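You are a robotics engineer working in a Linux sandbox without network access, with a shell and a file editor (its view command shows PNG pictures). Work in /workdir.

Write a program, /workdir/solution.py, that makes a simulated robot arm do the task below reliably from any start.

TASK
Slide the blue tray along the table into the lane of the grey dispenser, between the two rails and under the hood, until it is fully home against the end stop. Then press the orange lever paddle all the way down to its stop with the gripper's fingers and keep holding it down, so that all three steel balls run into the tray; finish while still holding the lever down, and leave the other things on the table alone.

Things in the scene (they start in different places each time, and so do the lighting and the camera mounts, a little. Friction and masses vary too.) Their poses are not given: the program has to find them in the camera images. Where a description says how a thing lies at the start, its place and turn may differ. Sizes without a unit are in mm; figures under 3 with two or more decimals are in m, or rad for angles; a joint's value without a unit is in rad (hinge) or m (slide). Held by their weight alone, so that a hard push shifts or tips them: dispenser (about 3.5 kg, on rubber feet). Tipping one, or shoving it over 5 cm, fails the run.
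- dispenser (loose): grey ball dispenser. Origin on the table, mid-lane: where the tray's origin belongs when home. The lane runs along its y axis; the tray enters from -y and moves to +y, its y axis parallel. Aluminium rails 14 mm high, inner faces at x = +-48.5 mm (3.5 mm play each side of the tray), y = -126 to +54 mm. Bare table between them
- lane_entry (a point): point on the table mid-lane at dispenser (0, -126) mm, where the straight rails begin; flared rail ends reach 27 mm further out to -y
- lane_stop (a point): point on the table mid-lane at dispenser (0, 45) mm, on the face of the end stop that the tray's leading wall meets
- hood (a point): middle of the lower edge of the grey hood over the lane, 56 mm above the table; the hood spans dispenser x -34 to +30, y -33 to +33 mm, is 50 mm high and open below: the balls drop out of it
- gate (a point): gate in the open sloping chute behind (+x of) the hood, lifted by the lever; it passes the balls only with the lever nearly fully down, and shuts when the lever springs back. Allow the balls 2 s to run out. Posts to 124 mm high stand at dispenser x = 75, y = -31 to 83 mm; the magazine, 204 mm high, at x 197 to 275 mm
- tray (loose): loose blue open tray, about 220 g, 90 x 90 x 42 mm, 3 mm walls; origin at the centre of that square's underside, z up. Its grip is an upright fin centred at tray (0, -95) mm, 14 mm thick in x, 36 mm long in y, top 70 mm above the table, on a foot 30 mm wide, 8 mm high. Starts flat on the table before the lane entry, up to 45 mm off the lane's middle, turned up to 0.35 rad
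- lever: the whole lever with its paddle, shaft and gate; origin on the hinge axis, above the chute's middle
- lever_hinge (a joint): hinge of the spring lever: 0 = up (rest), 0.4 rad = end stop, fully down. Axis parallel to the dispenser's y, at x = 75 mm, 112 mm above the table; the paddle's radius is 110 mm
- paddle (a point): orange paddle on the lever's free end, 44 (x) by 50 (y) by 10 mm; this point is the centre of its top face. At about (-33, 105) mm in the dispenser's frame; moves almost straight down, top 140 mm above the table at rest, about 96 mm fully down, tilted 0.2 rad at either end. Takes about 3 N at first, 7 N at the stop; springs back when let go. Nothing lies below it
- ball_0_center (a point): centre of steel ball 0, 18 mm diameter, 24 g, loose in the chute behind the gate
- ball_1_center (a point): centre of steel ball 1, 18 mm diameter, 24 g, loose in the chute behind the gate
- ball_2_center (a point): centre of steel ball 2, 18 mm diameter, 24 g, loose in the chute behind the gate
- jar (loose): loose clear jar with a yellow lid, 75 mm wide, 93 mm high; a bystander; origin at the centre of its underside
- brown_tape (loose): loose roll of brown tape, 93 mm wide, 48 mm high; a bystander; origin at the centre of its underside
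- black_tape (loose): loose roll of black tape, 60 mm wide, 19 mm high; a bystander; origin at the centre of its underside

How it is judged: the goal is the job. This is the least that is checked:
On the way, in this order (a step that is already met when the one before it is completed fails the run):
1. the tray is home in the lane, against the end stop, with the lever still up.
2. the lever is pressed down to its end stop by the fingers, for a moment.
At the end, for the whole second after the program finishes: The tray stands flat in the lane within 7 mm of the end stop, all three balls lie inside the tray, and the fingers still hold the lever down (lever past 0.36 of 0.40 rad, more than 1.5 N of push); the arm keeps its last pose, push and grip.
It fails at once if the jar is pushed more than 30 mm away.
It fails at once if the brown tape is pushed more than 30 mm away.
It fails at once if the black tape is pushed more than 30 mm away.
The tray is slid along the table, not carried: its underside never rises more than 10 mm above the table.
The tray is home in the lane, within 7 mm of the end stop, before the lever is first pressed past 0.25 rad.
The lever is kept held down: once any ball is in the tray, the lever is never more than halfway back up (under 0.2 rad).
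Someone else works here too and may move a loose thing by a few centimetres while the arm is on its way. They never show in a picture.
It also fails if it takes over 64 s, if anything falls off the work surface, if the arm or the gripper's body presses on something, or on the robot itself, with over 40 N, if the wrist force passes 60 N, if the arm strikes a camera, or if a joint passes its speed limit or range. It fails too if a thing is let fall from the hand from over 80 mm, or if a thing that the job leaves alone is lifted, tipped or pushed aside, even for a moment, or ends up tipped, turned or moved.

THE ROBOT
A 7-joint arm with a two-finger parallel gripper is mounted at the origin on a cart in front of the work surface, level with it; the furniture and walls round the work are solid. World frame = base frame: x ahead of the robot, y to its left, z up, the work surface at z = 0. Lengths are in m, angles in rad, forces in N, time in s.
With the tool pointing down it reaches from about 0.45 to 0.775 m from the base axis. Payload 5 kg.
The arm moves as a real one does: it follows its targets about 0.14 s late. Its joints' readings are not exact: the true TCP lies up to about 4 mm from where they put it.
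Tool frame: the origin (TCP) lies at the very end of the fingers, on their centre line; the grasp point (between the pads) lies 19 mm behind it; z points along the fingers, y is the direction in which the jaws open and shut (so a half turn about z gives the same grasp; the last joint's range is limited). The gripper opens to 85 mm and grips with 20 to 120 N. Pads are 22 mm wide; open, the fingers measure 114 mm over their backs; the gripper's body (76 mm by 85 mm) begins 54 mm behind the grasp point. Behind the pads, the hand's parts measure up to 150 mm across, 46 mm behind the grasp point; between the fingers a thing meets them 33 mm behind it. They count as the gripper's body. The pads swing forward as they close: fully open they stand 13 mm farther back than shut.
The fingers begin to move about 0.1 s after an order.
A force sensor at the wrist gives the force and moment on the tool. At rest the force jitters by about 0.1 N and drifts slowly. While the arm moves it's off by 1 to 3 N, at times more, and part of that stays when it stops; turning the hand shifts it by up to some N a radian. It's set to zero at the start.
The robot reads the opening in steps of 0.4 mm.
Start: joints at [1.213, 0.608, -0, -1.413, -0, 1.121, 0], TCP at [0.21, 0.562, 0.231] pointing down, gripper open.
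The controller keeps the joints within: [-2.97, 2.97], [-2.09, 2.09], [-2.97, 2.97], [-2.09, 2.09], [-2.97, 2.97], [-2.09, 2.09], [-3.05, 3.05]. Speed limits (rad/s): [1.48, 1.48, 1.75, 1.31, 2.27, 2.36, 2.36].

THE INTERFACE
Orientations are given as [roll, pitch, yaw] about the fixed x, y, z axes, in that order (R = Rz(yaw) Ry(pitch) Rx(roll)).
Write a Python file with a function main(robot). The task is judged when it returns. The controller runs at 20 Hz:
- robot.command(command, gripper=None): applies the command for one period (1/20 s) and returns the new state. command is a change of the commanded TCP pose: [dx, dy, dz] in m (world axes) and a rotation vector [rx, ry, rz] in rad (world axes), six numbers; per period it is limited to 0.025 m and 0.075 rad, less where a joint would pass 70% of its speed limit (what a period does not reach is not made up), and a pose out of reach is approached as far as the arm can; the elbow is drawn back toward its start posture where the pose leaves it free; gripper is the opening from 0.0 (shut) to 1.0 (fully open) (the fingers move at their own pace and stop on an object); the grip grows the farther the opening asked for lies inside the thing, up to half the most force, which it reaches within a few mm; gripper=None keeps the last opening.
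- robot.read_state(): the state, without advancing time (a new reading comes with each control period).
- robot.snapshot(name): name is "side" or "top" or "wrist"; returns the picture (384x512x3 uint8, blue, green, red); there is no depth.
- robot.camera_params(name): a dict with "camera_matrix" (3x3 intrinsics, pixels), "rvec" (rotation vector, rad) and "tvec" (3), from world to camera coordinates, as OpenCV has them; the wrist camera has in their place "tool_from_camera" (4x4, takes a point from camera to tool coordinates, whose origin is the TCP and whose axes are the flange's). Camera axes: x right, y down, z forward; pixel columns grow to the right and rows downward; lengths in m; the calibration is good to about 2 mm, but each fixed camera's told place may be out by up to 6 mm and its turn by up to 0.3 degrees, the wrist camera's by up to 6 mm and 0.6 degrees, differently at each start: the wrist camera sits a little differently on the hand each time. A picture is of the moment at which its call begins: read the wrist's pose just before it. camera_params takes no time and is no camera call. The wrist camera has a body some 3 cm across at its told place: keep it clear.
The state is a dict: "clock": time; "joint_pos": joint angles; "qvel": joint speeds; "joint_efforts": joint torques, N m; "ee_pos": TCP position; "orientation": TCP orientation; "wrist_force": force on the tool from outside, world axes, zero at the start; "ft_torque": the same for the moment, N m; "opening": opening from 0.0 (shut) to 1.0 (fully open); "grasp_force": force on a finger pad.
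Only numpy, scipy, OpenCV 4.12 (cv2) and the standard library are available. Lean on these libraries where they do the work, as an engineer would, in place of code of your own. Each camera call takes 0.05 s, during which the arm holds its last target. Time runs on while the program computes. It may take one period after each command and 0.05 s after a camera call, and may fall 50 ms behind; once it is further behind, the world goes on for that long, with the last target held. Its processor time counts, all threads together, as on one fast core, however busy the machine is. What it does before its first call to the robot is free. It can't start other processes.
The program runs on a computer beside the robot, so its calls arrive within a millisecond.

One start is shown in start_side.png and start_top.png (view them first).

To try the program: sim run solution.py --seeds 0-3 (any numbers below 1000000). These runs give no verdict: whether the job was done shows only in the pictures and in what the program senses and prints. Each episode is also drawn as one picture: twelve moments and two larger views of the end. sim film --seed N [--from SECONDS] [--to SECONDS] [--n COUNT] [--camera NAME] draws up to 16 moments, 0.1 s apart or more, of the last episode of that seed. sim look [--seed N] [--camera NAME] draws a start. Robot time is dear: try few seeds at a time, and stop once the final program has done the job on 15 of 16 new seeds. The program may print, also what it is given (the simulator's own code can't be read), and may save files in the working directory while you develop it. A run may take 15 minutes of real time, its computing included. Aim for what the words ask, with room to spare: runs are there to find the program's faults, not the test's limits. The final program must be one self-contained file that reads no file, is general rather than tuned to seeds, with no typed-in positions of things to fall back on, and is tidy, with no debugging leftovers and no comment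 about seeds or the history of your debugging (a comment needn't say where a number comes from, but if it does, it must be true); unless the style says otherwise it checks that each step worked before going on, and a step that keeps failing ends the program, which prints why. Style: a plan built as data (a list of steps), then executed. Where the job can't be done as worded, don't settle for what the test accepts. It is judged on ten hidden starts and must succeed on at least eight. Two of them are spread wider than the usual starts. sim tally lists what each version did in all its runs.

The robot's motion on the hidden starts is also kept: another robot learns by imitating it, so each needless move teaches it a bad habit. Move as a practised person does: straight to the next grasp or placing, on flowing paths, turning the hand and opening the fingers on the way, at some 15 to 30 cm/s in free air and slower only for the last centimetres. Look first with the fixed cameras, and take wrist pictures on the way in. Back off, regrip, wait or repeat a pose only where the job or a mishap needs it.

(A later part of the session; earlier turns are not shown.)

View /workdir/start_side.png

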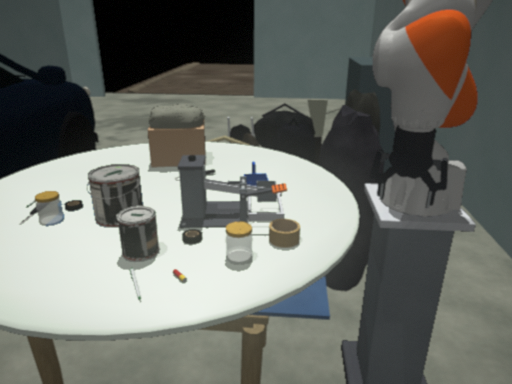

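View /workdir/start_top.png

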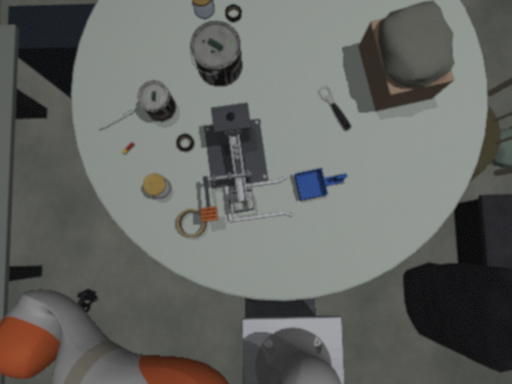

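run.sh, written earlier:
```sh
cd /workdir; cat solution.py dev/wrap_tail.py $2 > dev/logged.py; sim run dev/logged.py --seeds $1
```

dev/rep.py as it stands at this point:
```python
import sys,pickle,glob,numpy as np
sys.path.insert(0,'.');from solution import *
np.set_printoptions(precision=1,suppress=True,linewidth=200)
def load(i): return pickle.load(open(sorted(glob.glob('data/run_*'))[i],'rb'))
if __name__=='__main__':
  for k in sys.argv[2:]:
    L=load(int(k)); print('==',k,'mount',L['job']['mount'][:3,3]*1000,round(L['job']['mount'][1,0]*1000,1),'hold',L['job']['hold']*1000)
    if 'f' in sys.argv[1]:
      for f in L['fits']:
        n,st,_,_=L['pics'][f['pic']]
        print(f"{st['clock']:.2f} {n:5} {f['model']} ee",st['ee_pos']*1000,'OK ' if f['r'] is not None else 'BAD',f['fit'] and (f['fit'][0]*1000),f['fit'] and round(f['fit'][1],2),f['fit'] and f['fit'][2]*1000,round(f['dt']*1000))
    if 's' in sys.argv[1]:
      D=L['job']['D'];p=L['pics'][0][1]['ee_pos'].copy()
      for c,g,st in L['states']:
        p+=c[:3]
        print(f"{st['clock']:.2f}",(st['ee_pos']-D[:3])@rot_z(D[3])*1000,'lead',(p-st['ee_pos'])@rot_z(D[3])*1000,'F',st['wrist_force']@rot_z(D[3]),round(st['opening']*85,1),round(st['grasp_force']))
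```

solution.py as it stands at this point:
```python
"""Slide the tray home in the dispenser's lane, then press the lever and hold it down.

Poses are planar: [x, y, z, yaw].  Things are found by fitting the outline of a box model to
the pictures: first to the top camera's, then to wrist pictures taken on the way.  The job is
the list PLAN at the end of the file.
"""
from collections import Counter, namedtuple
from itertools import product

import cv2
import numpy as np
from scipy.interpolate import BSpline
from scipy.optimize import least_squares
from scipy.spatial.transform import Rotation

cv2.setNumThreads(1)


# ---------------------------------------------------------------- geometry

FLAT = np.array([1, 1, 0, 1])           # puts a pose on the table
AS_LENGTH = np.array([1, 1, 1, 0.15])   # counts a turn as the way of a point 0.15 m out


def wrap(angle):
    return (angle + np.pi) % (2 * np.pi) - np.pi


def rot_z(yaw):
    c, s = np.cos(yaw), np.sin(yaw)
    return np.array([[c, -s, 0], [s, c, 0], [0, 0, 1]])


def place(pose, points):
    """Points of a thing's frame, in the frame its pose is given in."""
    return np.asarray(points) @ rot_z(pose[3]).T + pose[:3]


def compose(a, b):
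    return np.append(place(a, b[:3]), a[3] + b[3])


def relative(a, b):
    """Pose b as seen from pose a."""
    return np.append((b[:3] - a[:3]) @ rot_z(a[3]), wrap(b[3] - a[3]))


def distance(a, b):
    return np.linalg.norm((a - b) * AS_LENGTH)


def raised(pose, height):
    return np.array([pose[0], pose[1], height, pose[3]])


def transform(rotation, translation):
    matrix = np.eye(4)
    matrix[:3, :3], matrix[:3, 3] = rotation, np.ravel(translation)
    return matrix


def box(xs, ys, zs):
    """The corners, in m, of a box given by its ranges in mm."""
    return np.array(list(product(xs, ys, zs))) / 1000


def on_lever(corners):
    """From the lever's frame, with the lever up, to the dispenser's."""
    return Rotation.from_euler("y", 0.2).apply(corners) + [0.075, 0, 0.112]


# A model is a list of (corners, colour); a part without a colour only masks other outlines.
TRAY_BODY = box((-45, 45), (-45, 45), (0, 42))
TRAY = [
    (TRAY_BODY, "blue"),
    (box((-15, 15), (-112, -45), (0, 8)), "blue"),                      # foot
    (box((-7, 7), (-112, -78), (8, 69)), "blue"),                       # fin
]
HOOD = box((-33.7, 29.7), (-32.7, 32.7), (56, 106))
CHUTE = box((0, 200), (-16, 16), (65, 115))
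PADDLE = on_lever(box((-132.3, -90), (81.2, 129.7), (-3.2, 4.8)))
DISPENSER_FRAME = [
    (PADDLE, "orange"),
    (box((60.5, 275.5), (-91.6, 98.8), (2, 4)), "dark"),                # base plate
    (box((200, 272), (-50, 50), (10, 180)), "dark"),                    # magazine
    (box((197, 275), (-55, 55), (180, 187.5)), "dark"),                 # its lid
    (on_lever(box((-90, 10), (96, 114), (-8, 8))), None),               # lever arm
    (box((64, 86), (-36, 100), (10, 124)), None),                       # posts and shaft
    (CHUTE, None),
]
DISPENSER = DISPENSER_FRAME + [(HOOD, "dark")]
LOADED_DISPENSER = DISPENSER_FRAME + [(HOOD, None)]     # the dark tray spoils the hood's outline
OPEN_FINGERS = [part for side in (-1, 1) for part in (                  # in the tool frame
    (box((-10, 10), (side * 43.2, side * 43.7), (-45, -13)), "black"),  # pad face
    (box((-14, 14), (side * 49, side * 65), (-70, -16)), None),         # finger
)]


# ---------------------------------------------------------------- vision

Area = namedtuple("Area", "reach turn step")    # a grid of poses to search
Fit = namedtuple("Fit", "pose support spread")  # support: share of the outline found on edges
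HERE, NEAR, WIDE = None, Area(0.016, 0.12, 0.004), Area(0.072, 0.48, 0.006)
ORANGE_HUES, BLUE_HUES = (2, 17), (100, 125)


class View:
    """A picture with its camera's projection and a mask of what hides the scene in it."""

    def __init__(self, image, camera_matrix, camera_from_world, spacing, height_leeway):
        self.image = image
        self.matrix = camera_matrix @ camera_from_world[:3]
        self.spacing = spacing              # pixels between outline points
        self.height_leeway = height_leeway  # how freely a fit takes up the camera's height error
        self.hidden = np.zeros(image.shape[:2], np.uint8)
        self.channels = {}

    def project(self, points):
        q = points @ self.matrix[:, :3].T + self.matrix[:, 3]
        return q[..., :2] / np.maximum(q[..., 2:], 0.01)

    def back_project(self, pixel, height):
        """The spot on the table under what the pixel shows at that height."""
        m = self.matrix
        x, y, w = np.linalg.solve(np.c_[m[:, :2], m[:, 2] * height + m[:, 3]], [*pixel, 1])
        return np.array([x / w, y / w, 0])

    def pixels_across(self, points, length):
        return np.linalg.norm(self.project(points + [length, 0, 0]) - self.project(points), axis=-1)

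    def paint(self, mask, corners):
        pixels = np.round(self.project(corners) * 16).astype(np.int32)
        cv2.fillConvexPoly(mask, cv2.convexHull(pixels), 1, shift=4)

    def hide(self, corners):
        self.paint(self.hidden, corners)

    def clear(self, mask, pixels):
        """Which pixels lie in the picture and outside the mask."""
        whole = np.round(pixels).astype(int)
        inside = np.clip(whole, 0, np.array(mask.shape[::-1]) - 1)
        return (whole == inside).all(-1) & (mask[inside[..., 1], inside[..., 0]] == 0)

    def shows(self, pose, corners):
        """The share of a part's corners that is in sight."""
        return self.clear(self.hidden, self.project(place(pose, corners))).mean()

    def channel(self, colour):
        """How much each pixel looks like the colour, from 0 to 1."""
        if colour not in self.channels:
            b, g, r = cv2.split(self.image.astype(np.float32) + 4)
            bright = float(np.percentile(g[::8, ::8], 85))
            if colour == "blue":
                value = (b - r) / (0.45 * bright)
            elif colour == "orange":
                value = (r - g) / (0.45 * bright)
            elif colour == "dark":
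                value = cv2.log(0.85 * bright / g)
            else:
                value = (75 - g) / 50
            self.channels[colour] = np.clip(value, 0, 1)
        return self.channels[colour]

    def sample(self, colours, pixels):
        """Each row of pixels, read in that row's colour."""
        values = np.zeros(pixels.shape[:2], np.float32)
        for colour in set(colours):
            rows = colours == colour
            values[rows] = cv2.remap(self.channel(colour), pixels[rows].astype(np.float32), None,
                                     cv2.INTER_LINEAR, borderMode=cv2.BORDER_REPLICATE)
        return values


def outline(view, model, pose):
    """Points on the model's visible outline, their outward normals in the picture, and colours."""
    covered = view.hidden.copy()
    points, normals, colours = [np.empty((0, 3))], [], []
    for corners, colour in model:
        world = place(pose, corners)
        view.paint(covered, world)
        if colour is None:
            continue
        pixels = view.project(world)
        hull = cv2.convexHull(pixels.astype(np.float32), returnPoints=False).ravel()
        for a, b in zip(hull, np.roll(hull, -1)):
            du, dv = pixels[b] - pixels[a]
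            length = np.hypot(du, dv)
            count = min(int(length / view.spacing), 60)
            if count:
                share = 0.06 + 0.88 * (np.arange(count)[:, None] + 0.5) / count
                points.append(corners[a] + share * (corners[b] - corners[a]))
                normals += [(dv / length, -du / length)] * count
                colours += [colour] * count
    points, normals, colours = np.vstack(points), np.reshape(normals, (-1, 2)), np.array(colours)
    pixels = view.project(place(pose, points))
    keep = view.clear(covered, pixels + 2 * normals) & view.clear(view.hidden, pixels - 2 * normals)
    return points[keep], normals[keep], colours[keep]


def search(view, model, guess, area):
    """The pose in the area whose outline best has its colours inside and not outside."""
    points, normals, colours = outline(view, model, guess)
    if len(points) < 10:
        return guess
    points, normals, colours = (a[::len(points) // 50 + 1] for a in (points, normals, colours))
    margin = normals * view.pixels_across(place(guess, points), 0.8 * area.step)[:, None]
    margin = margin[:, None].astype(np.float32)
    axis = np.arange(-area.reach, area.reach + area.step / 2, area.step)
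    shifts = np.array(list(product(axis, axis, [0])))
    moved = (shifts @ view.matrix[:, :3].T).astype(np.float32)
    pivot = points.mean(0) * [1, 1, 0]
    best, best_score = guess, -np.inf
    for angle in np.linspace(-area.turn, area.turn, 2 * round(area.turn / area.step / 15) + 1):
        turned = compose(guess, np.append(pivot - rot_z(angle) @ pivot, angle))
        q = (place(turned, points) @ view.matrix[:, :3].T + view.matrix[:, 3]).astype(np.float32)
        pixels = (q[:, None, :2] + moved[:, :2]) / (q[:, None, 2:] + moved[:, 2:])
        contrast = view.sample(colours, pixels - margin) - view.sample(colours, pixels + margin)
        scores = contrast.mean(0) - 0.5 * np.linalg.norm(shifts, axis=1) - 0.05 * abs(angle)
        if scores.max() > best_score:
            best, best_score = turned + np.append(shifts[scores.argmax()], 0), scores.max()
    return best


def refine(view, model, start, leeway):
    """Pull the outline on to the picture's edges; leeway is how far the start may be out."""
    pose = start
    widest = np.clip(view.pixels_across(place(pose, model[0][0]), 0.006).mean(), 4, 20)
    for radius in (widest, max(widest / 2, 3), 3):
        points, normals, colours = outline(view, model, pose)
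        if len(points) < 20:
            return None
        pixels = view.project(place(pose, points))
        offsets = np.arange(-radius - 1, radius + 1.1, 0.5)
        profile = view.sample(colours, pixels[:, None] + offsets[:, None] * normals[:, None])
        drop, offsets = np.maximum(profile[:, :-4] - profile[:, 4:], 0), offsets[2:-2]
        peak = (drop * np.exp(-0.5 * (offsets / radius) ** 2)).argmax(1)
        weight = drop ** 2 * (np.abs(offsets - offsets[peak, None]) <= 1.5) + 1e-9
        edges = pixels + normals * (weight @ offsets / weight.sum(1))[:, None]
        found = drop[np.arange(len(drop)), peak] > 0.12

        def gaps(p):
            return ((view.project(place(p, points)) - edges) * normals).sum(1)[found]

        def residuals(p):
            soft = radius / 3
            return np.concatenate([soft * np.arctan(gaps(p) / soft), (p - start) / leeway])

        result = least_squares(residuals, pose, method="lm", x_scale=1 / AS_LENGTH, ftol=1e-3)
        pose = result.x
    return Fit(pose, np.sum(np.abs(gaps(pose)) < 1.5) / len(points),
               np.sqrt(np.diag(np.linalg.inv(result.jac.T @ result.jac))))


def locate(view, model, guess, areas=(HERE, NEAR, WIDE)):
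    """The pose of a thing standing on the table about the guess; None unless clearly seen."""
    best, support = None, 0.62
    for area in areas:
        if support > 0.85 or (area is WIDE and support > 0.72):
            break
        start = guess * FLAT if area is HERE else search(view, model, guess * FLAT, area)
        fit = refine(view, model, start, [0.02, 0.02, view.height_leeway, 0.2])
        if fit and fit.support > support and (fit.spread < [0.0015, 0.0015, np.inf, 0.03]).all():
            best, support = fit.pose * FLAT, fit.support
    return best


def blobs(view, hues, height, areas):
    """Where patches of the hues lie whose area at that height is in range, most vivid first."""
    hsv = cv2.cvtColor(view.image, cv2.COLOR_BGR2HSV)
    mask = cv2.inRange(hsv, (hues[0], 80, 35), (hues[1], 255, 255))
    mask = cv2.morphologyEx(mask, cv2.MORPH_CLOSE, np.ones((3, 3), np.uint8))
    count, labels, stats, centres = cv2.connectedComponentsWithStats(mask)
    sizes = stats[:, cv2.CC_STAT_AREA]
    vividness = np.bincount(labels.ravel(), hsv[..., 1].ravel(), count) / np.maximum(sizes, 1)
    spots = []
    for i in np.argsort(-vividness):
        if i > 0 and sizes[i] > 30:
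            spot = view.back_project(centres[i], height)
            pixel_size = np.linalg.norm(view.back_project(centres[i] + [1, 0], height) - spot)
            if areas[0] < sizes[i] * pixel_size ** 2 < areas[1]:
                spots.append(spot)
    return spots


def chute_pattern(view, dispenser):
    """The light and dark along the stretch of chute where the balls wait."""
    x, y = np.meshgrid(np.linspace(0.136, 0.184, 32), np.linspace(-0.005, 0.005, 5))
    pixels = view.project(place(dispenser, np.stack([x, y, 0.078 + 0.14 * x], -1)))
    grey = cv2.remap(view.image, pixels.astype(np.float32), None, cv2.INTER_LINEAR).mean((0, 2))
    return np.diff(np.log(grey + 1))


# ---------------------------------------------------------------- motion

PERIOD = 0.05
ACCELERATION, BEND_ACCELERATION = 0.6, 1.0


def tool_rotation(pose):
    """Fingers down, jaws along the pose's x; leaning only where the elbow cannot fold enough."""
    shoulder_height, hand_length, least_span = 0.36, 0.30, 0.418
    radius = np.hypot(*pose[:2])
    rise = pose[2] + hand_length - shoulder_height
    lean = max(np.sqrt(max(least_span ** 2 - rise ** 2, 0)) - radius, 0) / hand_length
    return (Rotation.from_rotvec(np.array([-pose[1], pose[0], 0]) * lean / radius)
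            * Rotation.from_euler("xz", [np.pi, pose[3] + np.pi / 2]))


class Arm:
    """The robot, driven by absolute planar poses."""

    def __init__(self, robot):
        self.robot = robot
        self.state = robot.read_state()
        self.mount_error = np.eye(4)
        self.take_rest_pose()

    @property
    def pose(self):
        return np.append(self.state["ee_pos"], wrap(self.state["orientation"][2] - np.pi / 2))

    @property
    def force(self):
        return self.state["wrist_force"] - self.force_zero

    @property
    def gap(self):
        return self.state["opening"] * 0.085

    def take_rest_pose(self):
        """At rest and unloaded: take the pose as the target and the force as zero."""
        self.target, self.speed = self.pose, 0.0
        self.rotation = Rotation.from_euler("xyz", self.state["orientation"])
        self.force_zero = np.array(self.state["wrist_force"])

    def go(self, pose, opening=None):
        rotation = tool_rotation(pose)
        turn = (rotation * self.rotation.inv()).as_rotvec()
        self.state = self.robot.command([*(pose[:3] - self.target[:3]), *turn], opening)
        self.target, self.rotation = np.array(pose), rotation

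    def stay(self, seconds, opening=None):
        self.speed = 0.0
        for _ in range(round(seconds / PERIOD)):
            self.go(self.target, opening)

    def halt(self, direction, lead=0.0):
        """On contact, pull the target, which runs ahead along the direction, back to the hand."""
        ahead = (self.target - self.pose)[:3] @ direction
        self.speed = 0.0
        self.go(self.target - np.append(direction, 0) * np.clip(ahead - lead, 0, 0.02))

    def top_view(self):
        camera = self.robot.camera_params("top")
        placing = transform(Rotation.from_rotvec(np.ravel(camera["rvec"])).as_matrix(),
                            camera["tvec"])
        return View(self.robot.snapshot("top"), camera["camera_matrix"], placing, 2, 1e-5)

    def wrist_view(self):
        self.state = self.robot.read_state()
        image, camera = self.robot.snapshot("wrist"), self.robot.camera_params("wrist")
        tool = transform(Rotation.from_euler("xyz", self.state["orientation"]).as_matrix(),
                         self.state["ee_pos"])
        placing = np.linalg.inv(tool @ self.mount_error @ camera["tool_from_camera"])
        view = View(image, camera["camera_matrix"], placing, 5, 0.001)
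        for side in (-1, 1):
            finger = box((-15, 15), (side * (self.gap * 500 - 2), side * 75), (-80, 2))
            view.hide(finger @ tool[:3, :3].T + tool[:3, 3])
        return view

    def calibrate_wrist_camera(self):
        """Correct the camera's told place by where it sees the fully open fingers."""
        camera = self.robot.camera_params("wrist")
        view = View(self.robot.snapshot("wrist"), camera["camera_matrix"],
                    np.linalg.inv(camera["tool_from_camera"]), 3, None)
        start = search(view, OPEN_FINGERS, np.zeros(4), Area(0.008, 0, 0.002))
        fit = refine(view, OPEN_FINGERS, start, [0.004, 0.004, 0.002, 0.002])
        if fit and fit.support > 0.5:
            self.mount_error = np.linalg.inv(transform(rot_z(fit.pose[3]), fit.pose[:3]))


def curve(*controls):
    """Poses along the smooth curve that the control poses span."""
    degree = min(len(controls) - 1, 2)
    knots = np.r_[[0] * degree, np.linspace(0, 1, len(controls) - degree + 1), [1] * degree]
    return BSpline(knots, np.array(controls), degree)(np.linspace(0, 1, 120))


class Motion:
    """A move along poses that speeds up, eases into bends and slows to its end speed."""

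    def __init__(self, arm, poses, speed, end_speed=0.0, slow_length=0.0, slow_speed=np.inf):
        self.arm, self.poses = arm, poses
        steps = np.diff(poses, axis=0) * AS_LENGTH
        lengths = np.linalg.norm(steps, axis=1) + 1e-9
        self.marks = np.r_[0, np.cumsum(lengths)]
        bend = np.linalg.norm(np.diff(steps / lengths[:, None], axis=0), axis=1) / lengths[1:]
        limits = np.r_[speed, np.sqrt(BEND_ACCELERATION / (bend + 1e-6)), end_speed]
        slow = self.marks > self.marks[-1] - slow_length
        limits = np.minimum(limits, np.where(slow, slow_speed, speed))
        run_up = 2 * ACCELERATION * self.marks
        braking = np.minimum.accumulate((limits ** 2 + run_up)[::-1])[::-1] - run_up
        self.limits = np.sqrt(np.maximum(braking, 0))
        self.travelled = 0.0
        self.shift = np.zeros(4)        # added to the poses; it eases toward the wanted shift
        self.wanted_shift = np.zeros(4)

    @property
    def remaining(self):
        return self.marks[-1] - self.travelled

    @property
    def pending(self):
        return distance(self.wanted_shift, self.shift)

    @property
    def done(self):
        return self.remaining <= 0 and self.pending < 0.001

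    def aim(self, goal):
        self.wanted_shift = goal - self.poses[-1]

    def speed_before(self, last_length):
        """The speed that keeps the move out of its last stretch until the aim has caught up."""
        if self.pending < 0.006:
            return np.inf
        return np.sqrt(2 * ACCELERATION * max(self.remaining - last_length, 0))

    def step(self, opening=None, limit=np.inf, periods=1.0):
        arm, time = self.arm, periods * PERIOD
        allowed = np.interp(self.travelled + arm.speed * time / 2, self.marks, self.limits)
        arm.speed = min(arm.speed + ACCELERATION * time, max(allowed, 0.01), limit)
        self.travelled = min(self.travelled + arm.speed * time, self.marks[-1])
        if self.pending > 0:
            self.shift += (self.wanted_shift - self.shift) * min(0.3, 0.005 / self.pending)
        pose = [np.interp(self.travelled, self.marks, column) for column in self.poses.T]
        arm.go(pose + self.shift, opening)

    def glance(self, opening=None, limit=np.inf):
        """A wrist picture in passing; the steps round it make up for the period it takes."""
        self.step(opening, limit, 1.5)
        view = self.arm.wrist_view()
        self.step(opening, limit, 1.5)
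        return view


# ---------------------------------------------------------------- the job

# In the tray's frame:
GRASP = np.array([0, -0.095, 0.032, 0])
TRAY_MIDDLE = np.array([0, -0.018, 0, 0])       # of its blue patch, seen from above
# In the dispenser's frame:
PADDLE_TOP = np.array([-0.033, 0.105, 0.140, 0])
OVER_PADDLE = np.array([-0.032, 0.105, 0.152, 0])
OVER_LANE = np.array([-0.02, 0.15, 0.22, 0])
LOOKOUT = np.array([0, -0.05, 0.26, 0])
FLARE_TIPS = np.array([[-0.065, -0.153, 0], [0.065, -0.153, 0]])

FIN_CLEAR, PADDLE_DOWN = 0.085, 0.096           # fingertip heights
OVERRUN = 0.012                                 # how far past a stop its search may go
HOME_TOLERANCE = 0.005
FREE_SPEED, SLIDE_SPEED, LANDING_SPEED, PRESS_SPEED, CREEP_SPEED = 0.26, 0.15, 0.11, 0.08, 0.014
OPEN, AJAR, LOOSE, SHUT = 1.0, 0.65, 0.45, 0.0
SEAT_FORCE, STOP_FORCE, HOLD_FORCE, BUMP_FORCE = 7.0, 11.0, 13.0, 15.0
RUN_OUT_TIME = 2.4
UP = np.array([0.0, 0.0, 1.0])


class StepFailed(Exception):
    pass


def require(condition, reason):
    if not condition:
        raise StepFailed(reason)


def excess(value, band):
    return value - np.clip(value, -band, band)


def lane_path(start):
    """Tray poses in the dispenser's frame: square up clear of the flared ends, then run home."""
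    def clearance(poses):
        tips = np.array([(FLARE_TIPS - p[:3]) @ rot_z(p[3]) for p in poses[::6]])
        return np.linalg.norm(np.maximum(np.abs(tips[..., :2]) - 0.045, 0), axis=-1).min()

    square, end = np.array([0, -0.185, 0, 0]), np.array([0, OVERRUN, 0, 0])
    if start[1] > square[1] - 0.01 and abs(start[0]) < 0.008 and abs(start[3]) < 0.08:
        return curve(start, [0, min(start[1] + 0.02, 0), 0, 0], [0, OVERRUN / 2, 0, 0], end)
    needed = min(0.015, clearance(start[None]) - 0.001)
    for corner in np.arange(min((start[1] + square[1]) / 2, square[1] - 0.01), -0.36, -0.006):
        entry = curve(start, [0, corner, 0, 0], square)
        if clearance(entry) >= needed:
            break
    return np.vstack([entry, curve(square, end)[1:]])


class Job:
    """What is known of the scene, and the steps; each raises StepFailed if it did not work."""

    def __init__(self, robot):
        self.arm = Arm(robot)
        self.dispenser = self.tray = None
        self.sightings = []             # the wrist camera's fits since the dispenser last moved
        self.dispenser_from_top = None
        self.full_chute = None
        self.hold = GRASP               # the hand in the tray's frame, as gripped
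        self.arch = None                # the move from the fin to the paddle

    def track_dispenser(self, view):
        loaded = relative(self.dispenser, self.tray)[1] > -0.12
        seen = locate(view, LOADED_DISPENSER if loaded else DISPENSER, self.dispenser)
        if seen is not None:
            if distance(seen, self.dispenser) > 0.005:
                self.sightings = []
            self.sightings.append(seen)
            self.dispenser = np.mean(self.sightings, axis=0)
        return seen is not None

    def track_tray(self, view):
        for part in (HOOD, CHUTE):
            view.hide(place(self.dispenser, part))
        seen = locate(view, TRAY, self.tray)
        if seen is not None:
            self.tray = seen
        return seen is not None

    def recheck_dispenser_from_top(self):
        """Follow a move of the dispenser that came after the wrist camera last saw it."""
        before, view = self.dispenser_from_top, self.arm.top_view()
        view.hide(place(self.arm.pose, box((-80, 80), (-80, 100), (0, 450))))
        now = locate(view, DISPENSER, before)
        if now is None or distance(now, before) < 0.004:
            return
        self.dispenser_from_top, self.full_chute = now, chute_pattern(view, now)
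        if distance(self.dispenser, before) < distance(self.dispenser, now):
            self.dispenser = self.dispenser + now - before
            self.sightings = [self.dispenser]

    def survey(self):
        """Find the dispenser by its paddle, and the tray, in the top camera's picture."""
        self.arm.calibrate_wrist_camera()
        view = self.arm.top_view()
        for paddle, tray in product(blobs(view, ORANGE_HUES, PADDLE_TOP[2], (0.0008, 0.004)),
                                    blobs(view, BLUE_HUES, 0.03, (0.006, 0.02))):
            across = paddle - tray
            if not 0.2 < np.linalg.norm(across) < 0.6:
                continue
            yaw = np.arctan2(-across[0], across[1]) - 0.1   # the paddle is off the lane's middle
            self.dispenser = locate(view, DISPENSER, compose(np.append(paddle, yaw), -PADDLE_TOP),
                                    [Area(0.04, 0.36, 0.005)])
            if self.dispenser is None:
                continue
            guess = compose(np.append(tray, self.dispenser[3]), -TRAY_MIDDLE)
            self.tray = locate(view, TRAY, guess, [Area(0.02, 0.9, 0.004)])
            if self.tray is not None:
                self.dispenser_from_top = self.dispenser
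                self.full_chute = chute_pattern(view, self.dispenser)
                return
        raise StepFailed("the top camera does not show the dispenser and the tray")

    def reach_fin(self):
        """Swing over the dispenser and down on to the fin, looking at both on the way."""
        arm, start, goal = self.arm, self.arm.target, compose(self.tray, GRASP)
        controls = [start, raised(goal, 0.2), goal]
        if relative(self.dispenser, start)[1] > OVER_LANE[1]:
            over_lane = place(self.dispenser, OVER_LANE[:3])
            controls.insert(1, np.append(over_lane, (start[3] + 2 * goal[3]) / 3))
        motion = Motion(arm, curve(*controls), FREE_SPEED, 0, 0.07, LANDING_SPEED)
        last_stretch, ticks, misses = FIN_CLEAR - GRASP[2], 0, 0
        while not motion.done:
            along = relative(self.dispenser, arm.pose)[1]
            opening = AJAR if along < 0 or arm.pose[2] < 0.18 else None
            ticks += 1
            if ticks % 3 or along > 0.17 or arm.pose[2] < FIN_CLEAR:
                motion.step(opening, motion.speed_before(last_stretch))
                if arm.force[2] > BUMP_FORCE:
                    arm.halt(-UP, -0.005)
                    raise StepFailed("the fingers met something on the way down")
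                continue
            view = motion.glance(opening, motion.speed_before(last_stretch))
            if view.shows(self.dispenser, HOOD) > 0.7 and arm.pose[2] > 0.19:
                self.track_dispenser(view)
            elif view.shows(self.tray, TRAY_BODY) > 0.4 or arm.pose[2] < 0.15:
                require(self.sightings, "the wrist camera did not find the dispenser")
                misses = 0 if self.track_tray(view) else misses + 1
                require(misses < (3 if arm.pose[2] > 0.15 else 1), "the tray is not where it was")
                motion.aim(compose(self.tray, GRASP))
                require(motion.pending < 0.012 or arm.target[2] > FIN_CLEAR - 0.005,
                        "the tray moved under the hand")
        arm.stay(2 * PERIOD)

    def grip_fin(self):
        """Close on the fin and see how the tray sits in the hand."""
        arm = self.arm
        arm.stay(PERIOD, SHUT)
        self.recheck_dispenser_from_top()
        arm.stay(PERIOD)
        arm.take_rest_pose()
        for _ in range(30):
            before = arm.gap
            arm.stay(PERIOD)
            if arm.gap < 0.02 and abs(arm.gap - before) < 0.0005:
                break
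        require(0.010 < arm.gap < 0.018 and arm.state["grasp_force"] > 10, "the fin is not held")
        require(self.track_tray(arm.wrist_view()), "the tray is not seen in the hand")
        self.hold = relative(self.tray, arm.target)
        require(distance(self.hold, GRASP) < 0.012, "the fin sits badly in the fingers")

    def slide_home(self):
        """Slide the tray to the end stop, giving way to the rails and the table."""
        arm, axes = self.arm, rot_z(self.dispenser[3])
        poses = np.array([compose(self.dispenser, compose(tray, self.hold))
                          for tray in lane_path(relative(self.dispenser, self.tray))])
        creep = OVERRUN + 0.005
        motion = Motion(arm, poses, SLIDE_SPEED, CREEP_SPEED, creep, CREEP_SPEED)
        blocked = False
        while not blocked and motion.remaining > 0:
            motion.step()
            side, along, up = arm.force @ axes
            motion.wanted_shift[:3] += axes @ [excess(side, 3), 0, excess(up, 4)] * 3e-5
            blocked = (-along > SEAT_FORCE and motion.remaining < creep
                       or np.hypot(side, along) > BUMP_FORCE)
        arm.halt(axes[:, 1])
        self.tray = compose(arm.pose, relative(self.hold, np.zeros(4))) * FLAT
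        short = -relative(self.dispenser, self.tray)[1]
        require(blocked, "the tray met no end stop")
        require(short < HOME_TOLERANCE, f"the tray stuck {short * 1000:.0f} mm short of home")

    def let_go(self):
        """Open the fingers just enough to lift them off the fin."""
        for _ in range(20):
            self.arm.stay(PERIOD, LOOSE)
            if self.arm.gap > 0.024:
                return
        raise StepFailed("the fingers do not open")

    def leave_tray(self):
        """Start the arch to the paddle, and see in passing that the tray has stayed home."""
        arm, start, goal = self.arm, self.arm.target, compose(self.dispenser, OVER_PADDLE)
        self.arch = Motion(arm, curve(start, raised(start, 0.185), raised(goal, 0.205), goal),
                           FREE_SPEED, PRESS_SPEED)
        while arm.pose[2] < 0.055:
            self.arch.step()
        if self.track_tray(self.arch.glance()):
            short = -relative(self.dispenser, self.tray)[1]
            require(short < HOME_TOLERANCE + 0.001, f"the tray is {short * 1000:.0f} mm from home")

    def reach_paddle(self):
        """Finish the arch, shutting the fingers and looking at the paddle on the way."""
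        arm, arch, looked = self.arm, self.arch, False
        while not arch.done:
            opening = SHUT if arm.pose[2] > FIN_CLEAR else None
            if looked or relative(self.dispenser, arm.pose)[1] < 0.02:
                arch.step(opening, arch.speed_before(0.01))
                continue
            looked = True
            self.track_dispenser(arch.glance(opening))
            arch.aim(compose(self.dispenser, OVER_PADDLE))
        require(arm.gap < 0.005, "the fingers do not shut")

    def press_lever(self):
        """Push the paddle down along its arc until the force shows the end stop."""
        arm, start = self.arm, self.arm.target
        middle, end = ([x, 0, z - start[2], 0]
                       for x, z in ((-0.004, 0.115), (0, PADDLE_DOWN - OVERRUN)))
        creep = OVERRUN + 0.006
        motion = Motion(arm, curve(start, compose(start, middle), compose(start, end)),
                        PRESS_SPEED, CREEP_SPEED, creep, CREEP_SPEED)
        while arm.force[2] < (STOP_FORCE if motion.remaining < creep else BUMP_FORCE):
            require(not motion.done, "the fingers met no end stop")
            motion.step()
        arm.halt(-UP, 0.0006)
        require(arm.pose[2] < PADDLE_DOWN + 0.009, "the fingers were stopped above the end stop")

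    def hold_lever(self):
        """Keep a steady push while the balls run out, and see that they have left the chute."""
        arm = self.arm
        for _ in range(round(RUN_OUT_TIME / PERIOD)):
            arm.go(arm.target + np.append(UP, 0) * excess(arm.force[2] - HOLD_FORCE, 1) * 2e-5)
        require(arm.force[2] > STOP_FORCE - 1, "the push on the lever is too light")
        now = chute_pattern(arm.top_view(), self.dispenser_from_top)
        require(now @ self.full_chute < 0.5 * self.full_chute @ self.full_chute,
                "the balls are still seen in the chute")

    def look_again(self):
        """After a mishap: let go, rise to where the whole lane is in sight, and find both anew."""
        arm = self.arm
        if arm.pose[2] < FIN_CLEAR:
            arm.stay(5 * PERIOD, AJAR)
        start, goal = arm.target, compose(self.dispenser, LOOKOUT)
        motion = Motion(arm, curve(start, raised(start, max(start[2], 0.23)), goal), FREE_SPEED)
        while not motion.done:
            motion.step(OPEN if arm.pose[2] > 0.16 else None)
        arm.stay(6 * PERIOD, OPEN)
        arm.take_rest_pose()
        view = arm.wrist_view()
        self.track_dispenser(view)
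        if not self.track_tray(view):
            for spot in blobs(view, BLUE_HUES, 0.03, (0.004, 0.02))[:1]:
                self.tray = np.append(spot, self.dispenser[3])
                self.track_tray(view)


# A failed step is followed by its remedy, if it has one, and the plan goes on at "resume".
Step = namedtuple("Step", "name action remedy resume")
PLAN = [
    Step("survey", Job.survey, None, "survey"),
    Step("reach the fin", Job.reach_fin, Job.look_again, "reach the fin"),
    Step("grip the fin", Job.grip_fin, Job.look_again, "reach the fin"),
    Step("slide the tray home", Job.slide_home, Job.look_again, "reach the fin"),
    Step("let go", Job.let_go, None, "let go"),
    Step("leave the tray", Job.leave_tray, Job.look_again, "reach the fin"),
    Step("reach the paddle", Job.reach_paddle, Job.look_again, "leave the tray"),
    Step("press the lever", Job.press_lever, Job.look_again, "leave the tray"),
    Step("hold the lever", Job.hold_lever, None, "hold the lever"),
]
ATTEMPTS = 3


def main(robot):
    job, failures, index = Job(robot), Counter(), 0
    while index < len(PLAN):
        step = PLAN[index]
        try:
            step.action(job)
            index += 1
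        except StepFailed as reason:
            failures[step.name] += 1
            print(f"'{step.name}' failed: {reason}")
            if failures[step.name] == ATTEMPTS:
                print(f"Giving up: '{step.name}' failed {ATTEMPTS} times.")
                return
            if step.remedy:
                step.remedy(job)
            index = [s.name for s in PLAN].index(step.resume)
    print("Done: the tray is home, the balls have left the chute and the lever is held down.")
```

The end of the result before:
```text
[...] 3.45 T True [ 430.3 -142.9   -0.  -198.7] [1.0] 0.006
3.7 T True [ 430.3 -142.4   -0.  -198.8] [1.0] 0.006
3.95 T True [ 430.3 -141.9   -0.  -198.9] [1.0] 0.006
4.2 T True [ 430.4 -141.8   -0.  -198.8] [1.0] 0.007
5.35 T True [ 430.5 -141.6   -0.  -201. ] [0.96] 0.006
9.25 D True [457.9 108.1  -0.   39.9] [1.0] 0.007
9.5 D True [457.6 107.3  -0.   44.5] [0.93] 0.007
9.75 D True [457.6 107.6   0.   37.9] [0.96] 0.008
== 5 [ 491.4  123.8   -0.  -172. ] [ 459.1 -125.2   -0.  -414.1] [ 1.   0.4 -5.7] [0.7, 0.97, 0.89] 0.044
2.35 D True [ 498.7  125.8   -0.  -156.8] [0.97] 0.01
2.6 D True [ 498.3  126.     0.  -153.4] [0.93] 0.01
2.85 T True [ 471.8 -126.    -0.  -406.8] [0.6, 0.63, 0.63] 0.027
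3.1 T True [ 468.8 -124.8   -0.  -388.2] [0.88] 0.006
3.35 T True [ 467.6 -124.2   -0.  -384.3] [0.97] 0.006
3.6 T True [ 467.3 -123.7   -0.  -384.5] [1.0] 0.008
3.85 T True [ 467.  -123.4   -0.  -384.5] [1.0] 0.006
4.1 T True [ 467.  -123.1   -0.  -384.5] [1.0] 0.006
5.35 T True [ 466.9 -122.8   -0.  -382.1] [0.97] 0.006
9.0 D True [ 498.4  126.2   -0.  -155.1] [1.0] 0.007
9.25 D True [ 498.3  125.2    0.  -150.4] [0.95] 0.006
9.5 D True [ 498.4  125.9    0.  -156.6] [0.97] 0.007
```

```bash
cd /workdir; python3 - <<'E'
s=open('solution.py').read()
def rep(a,b):
    global s
    assert s.count(a)==1,a
    s=s.replace(a,b)
rep('''"""The pose of a thing standing on the table about the guess; None unless clearly seen."""
    best, support = None, 0.62
''','''"""The fit of a thing standing on the table about the guess; None unless clearly seen."""
    best, support = None, LEAST_SUPPORT
''')
rep("best, support = fit.pose * FLAT, fit.support","best, support = fit._replace(pose=fit.pose * FLAT), fit.support")
rep("support > 0.72","support > 0.7")
rep("ORANGE_HUES, BLUE_HUES =","LEAST_SUPPORT = 0.62\nORANGE_HUES, BLUE_HUES =")
rep('''            if distance(seen, self.dispenser) > 0.005:
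                self.sightings = []
            self.sightings.append(seen)
            self.dispenser = np.mean(self.sightings, axis=0)
''','''            if distance(seen.pose, self.dispenser) > 0.007:
                self.sightings = []
            self.sightings.append(seen)
            self.dispenser = np.average(
                [fit.pose for fit in self.sightings], axis=0,
                weights=[(fit.support - LEAST_SUPPORT) ** 3 for fit in self.sightings])
''')
rep("            self.tray = seen\n","            self.tray = seen.pose\n")
rep('''        now = locate(view, DISPENSER, before)
        if now is None or distance(now, before) < 0.004:
            return
''','''        seen = locate(view, DISPENSER, before)
        if seen is None or distance(seen.pose, before) < 0.004:
            return
        now = seen.pose
''')
rep("self.sightings = [self.dispenser]","self.sightings = [seen._replace(pose=self.dispenser)]")
a=s.index("            self.dispenser = locate(view, DISPENSER, compose"); b=s.index("                self.full_chute = chute_pattern(view, self.dispenser)")
s=s[:a]+'''            guess = compose(np.append(paddle, yaw), -PADDLE_TOP)
            dispenser_fit = locate(view, DISPENSER, guess, [Area(0.04, 0.36, 0.005)])
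            if dispenser_fit is None:
                continue
            guess = compose(np.append(tray, dispenser_fit.pose[3]), -TRAY_MIDDLE)
            tray_fit = locate(view, TRAY, guess, [Area(0.02, 0.9, 0.004)])
            if tray_fit is not None:
                self.dispenser = self.dispenser_from_top = dispenser_fit.pose
                self.tray = tray_fit.pose
'''+s[b:]
open('solution.py','w').write(s)
s=open('dev/wrap_tail.py').read()
s=s.replace("r=r,fit=","r=r and r.pose,fit=");open('dev/wrap_tail.py','w').write(s)
E
cat > dev/sum.py <<'E'
import sys;sys.path.insert(0,'dev');from rep import *
for k in range(-int(sys.argv[1]),0):
    L=load(k);ev=L['ev'];print('==',k,sorted(glob.glob('data/run_*'))[k][-12:],'mount',L['job']['mount'][:3,3]*1000,'hold',L['job']['hold']*1000)
    if 'slide' not in L: continue
    D=L['slide']['D'];T0=L['fits'][1]['r'];D0=L['fits'][0]['r']
    print('  D',D*1000,'dD',(D-D0)*1000,'dT',(L['slide']['T']-T0)*1000,'rel',relative(D,L['slide']['T'])*1000)
    print('  fits',' '.join(f"{f['model']}{'' if f['r'] is not None else '!'}{f['fit'][1] if f['fit'] else 0:.2f}" for f in L['fits']),'max ms',round(max(f['dt'] for f in L['fits'])*1000))
    o=[]
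    for (n,t0),(_,t1) in zip(ev,ev[1:]+[(0,99)]):
        S=[s for _,_,s in L['states'] if t0<s['clock']<=t1+1e-6]
        if not S: continue
        F=np.array([s['wrist_force']@rot_z(D[3]) for s in S]);e=(S[-1]['ee_pos']-D[:3])@rot_z(D[3])*1000
        if n in('slide_home','press_lever','hold_lever','grip_fin'): o.append(f"{n[:5]} |F|{abs(F).max(0)}"+(f" end{e}" if n[0] in 'sp' else ''))
    print('  ',' '.join(o))
    Tl=[f['r'] for f in L['fits'] if f['model']=='T'][-1]
    print('   tray after release',Tl is not None and relative(D,Tl)*1000,'Dlast',(L['job']['D']-D)*1000)
E
bash dev/run.sh 2,5,6,7 2>&1 | grep -v drawn; python3 dev/sum.py 4
```

```text
seed 2: ran (15.0 s)
  peaks (forces smoothed over 0.04 s; joint_speed as a share of its limit): {'wrist_N': 21.19, 'joint_speed': 0.38}
  printed:
    chute 0.02 Done: the tray is home, the balls have left the chute and the lever is held down.
    /workdir/data/run_1799215138346176254.pkl [('survey', 0.0), ('reach_fin', 0.0), ('grip_fin', 4.85), ('slide_home', 5.3), ('let_go', 7.95), ('leave_tray', 8.15), ('reach_paddle', 8.7), ('press_lever', 9.8), ('hold_lever', 11.1)]
seed 5: ran (15.45 s, 0.1 s of it while the program computed)
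  peaks (forces smoothed over 0.04 s; joint_speed as a share of its limit): {'wrist_N': 19.93, 'joint_speed': 0.38}
  printed:
    chute -0.04 Done: the tray is home, the balls have left the chute and the lever is held down.
    /workdir/data/run_1799215135748749742.pkl [('survey', 0.0), ('reach_fin', 0.0), ('grip_fin', 5.1), ('slide_home', 5.55), ('let_go', 8.35), ('leave_tray', 8.55), ('reach_paddle', 9.1), ('press_lever', 10.2), ('hold_lever', 11.5)]
seed 6: ran (15.17 s, 0.07 s of it while the program computed)
  peaks (forces smoothed over 0.04 s; joint_speed as a share of its limit): {'wrist_N': 23.36, 'joint_speed': 0.36}
  printed:
    chute -0.04 Done: the tray is home, the balls have left the chute and the lever is held down.
    /workdir/data/run_1799215136608798576.pkl [('survey', 0.0), ('reach_fin', 0.0), ('grip_fin', 5.08), ('slide_home', 5.53), ('let_go', 8.07), ('leave_tray', 8.28), ('reach_paddle', 8.82), ('press_lever', 9.93), ('hold_lever', 11.28)]
seed 7: ran (14.5 s, 0.1 s of it while the program computed)
  peaks (forces smoothed over 0.04 s; joint_speed as a share of its limit): {'wrist_N': 23.61, 'joint_speed': 0.36}
  printed:
    chute -0.01 Done: the tray is home, the balls have left the chute and the lever is held down.
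    /workdir/data/run_1799215136959042825.pkl [('survey', 0.0), ('reach_fin', 0.0), ('grip_fin', 4.5), ('slide_home', 4.95), ('let_go', 7.4), ('leave_tray', 7.6), ('reach_paddle', 8.15), ('press_lever', 9.25), ('hold_lever', 10.6)]
4 run
== -4 48749742.pkl mount [-1.7 -0.9 -3.8] hold [ -0.1 -95.1  32.1   2.6]
  D [543.   41.1   0.  -78.1] dD [3.3 2.8 0.  7.3] dT [ 4.1  5.   0.  29.9] rel [ -40.9 -250.2    0.  -324.5]
  fits D0.99 T0.86 D0.89 D0.95 D1.00 T0.84 T0.95 T0.98 T0.98 T1.00 D0.99 T0.99 T0.98 D0.97 max ms 46
   grip_ |F|[1.1 1.5 9.9] slide |F|[ 3.1 14.3  5.3] end[ -0.2 -94.4  32.1] press |F|[ 5.2  0.8 18.8] end[-33.3 105.2  95.5] hold_ |F|[ 5.6  1.1 20.2]
   tray after release [ 0.1  0.2  0.  -0.8] Dlast [-0.2  0.2  0.  -0.6]
== -3 08798576.pkl mount [ 2.3 -1.4  3.4] hold [  0.2 -95.2  32.    1. ]
  D [526.9  70.4   0.  -41.4] dD [-0.1  5.3  0.   5.4] dT [-2.  10.2  0.  26. ] rel [  42.5 -237.     0.  -120.4]
  fits D0.95 T0.97 D0.98 D0.78 T1.00 T0.99 T0.98 T0.99 T0.98 T1.00 D0.95 T0.98 T0.99 D0.98 max ms 80
   grip_ |F|[0.4 1.2 6.2] slide |F|[ 1.8 13.8  4.8] end[  0.3 -94.   32.2] press |F|[ 6.1  1.  23.3] end[-32.9 105.5  94.9] hold_ |F|[ 6.   0.4 24.1]
   tray after release [-0.4  0.4  0.   3.3] Dlast [ 0.1  0.5  0.  -1.5]
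== -2 59042825.pkl mount [2.3 2.1 0.5] hold [  0.1 -95.4  32.1  -3.6]
  D [488.5 212.7   0.  -97.8] dD [-0.9  3.1  0.   8.7] dT [-2.8  3.6  0.  10.3] rel [ -21.4 -224.1    0.   228.5]
  fits D0.97 T0.95 D0.82 D0.92 D0.97 D0.83 T1.00 T1.00 T1.00 T1.00 T1.00 D0.98 T0.97 T1.00 D0.97 max ms 64
   grip_ |F|[ 0.6  1.1 11.5] slide |F|[ 1.7 10.9  5.8] end[  0.1 -94.   32.2] press |F|[ 5.3  2.4 23.5] end[-33.2 105.4  95. ] hold_ |F|[ 5.6  1.1 24.1]
   tray after release [ 0.4  0.5  0.  -3.9] Dlast [-0.2  0.3  0.  -0.6]
== -1 46176254.pkl mount [ 6.7 -0.2 -1.5] hold [ -0.1 -95.3  32.1   0.4]
  D [ 524.5   77.2    0.  -157.3] dD [-2.4  0.1  0.  10.2] dT [-0.9  2.6  0.   8.1] rel [   8.1 -231.2    0.  -311.9]
  fits D0.91 T0.99 D0.90 D0.91 D!0.53 T0.93 T0.98 T1.00 T1.00 T0.99 D0.91 T1.00 T0.82 D0.86 max ms 81
   grip_ |F|[ 0.3  1.  10.1] slide |F|[ 1.6 11.8  5.4] end[ -0.1 -92.9  32.1] press |F|[ 5.   1.4 20.6] end[-33.4 105.8  95.5] hold_ |F|[ 5.5  1.4 21.6]
   tray after release [0.1 1.8 0.  3. ] Dlast [-0.2  0.8  0.  -0.8]
```

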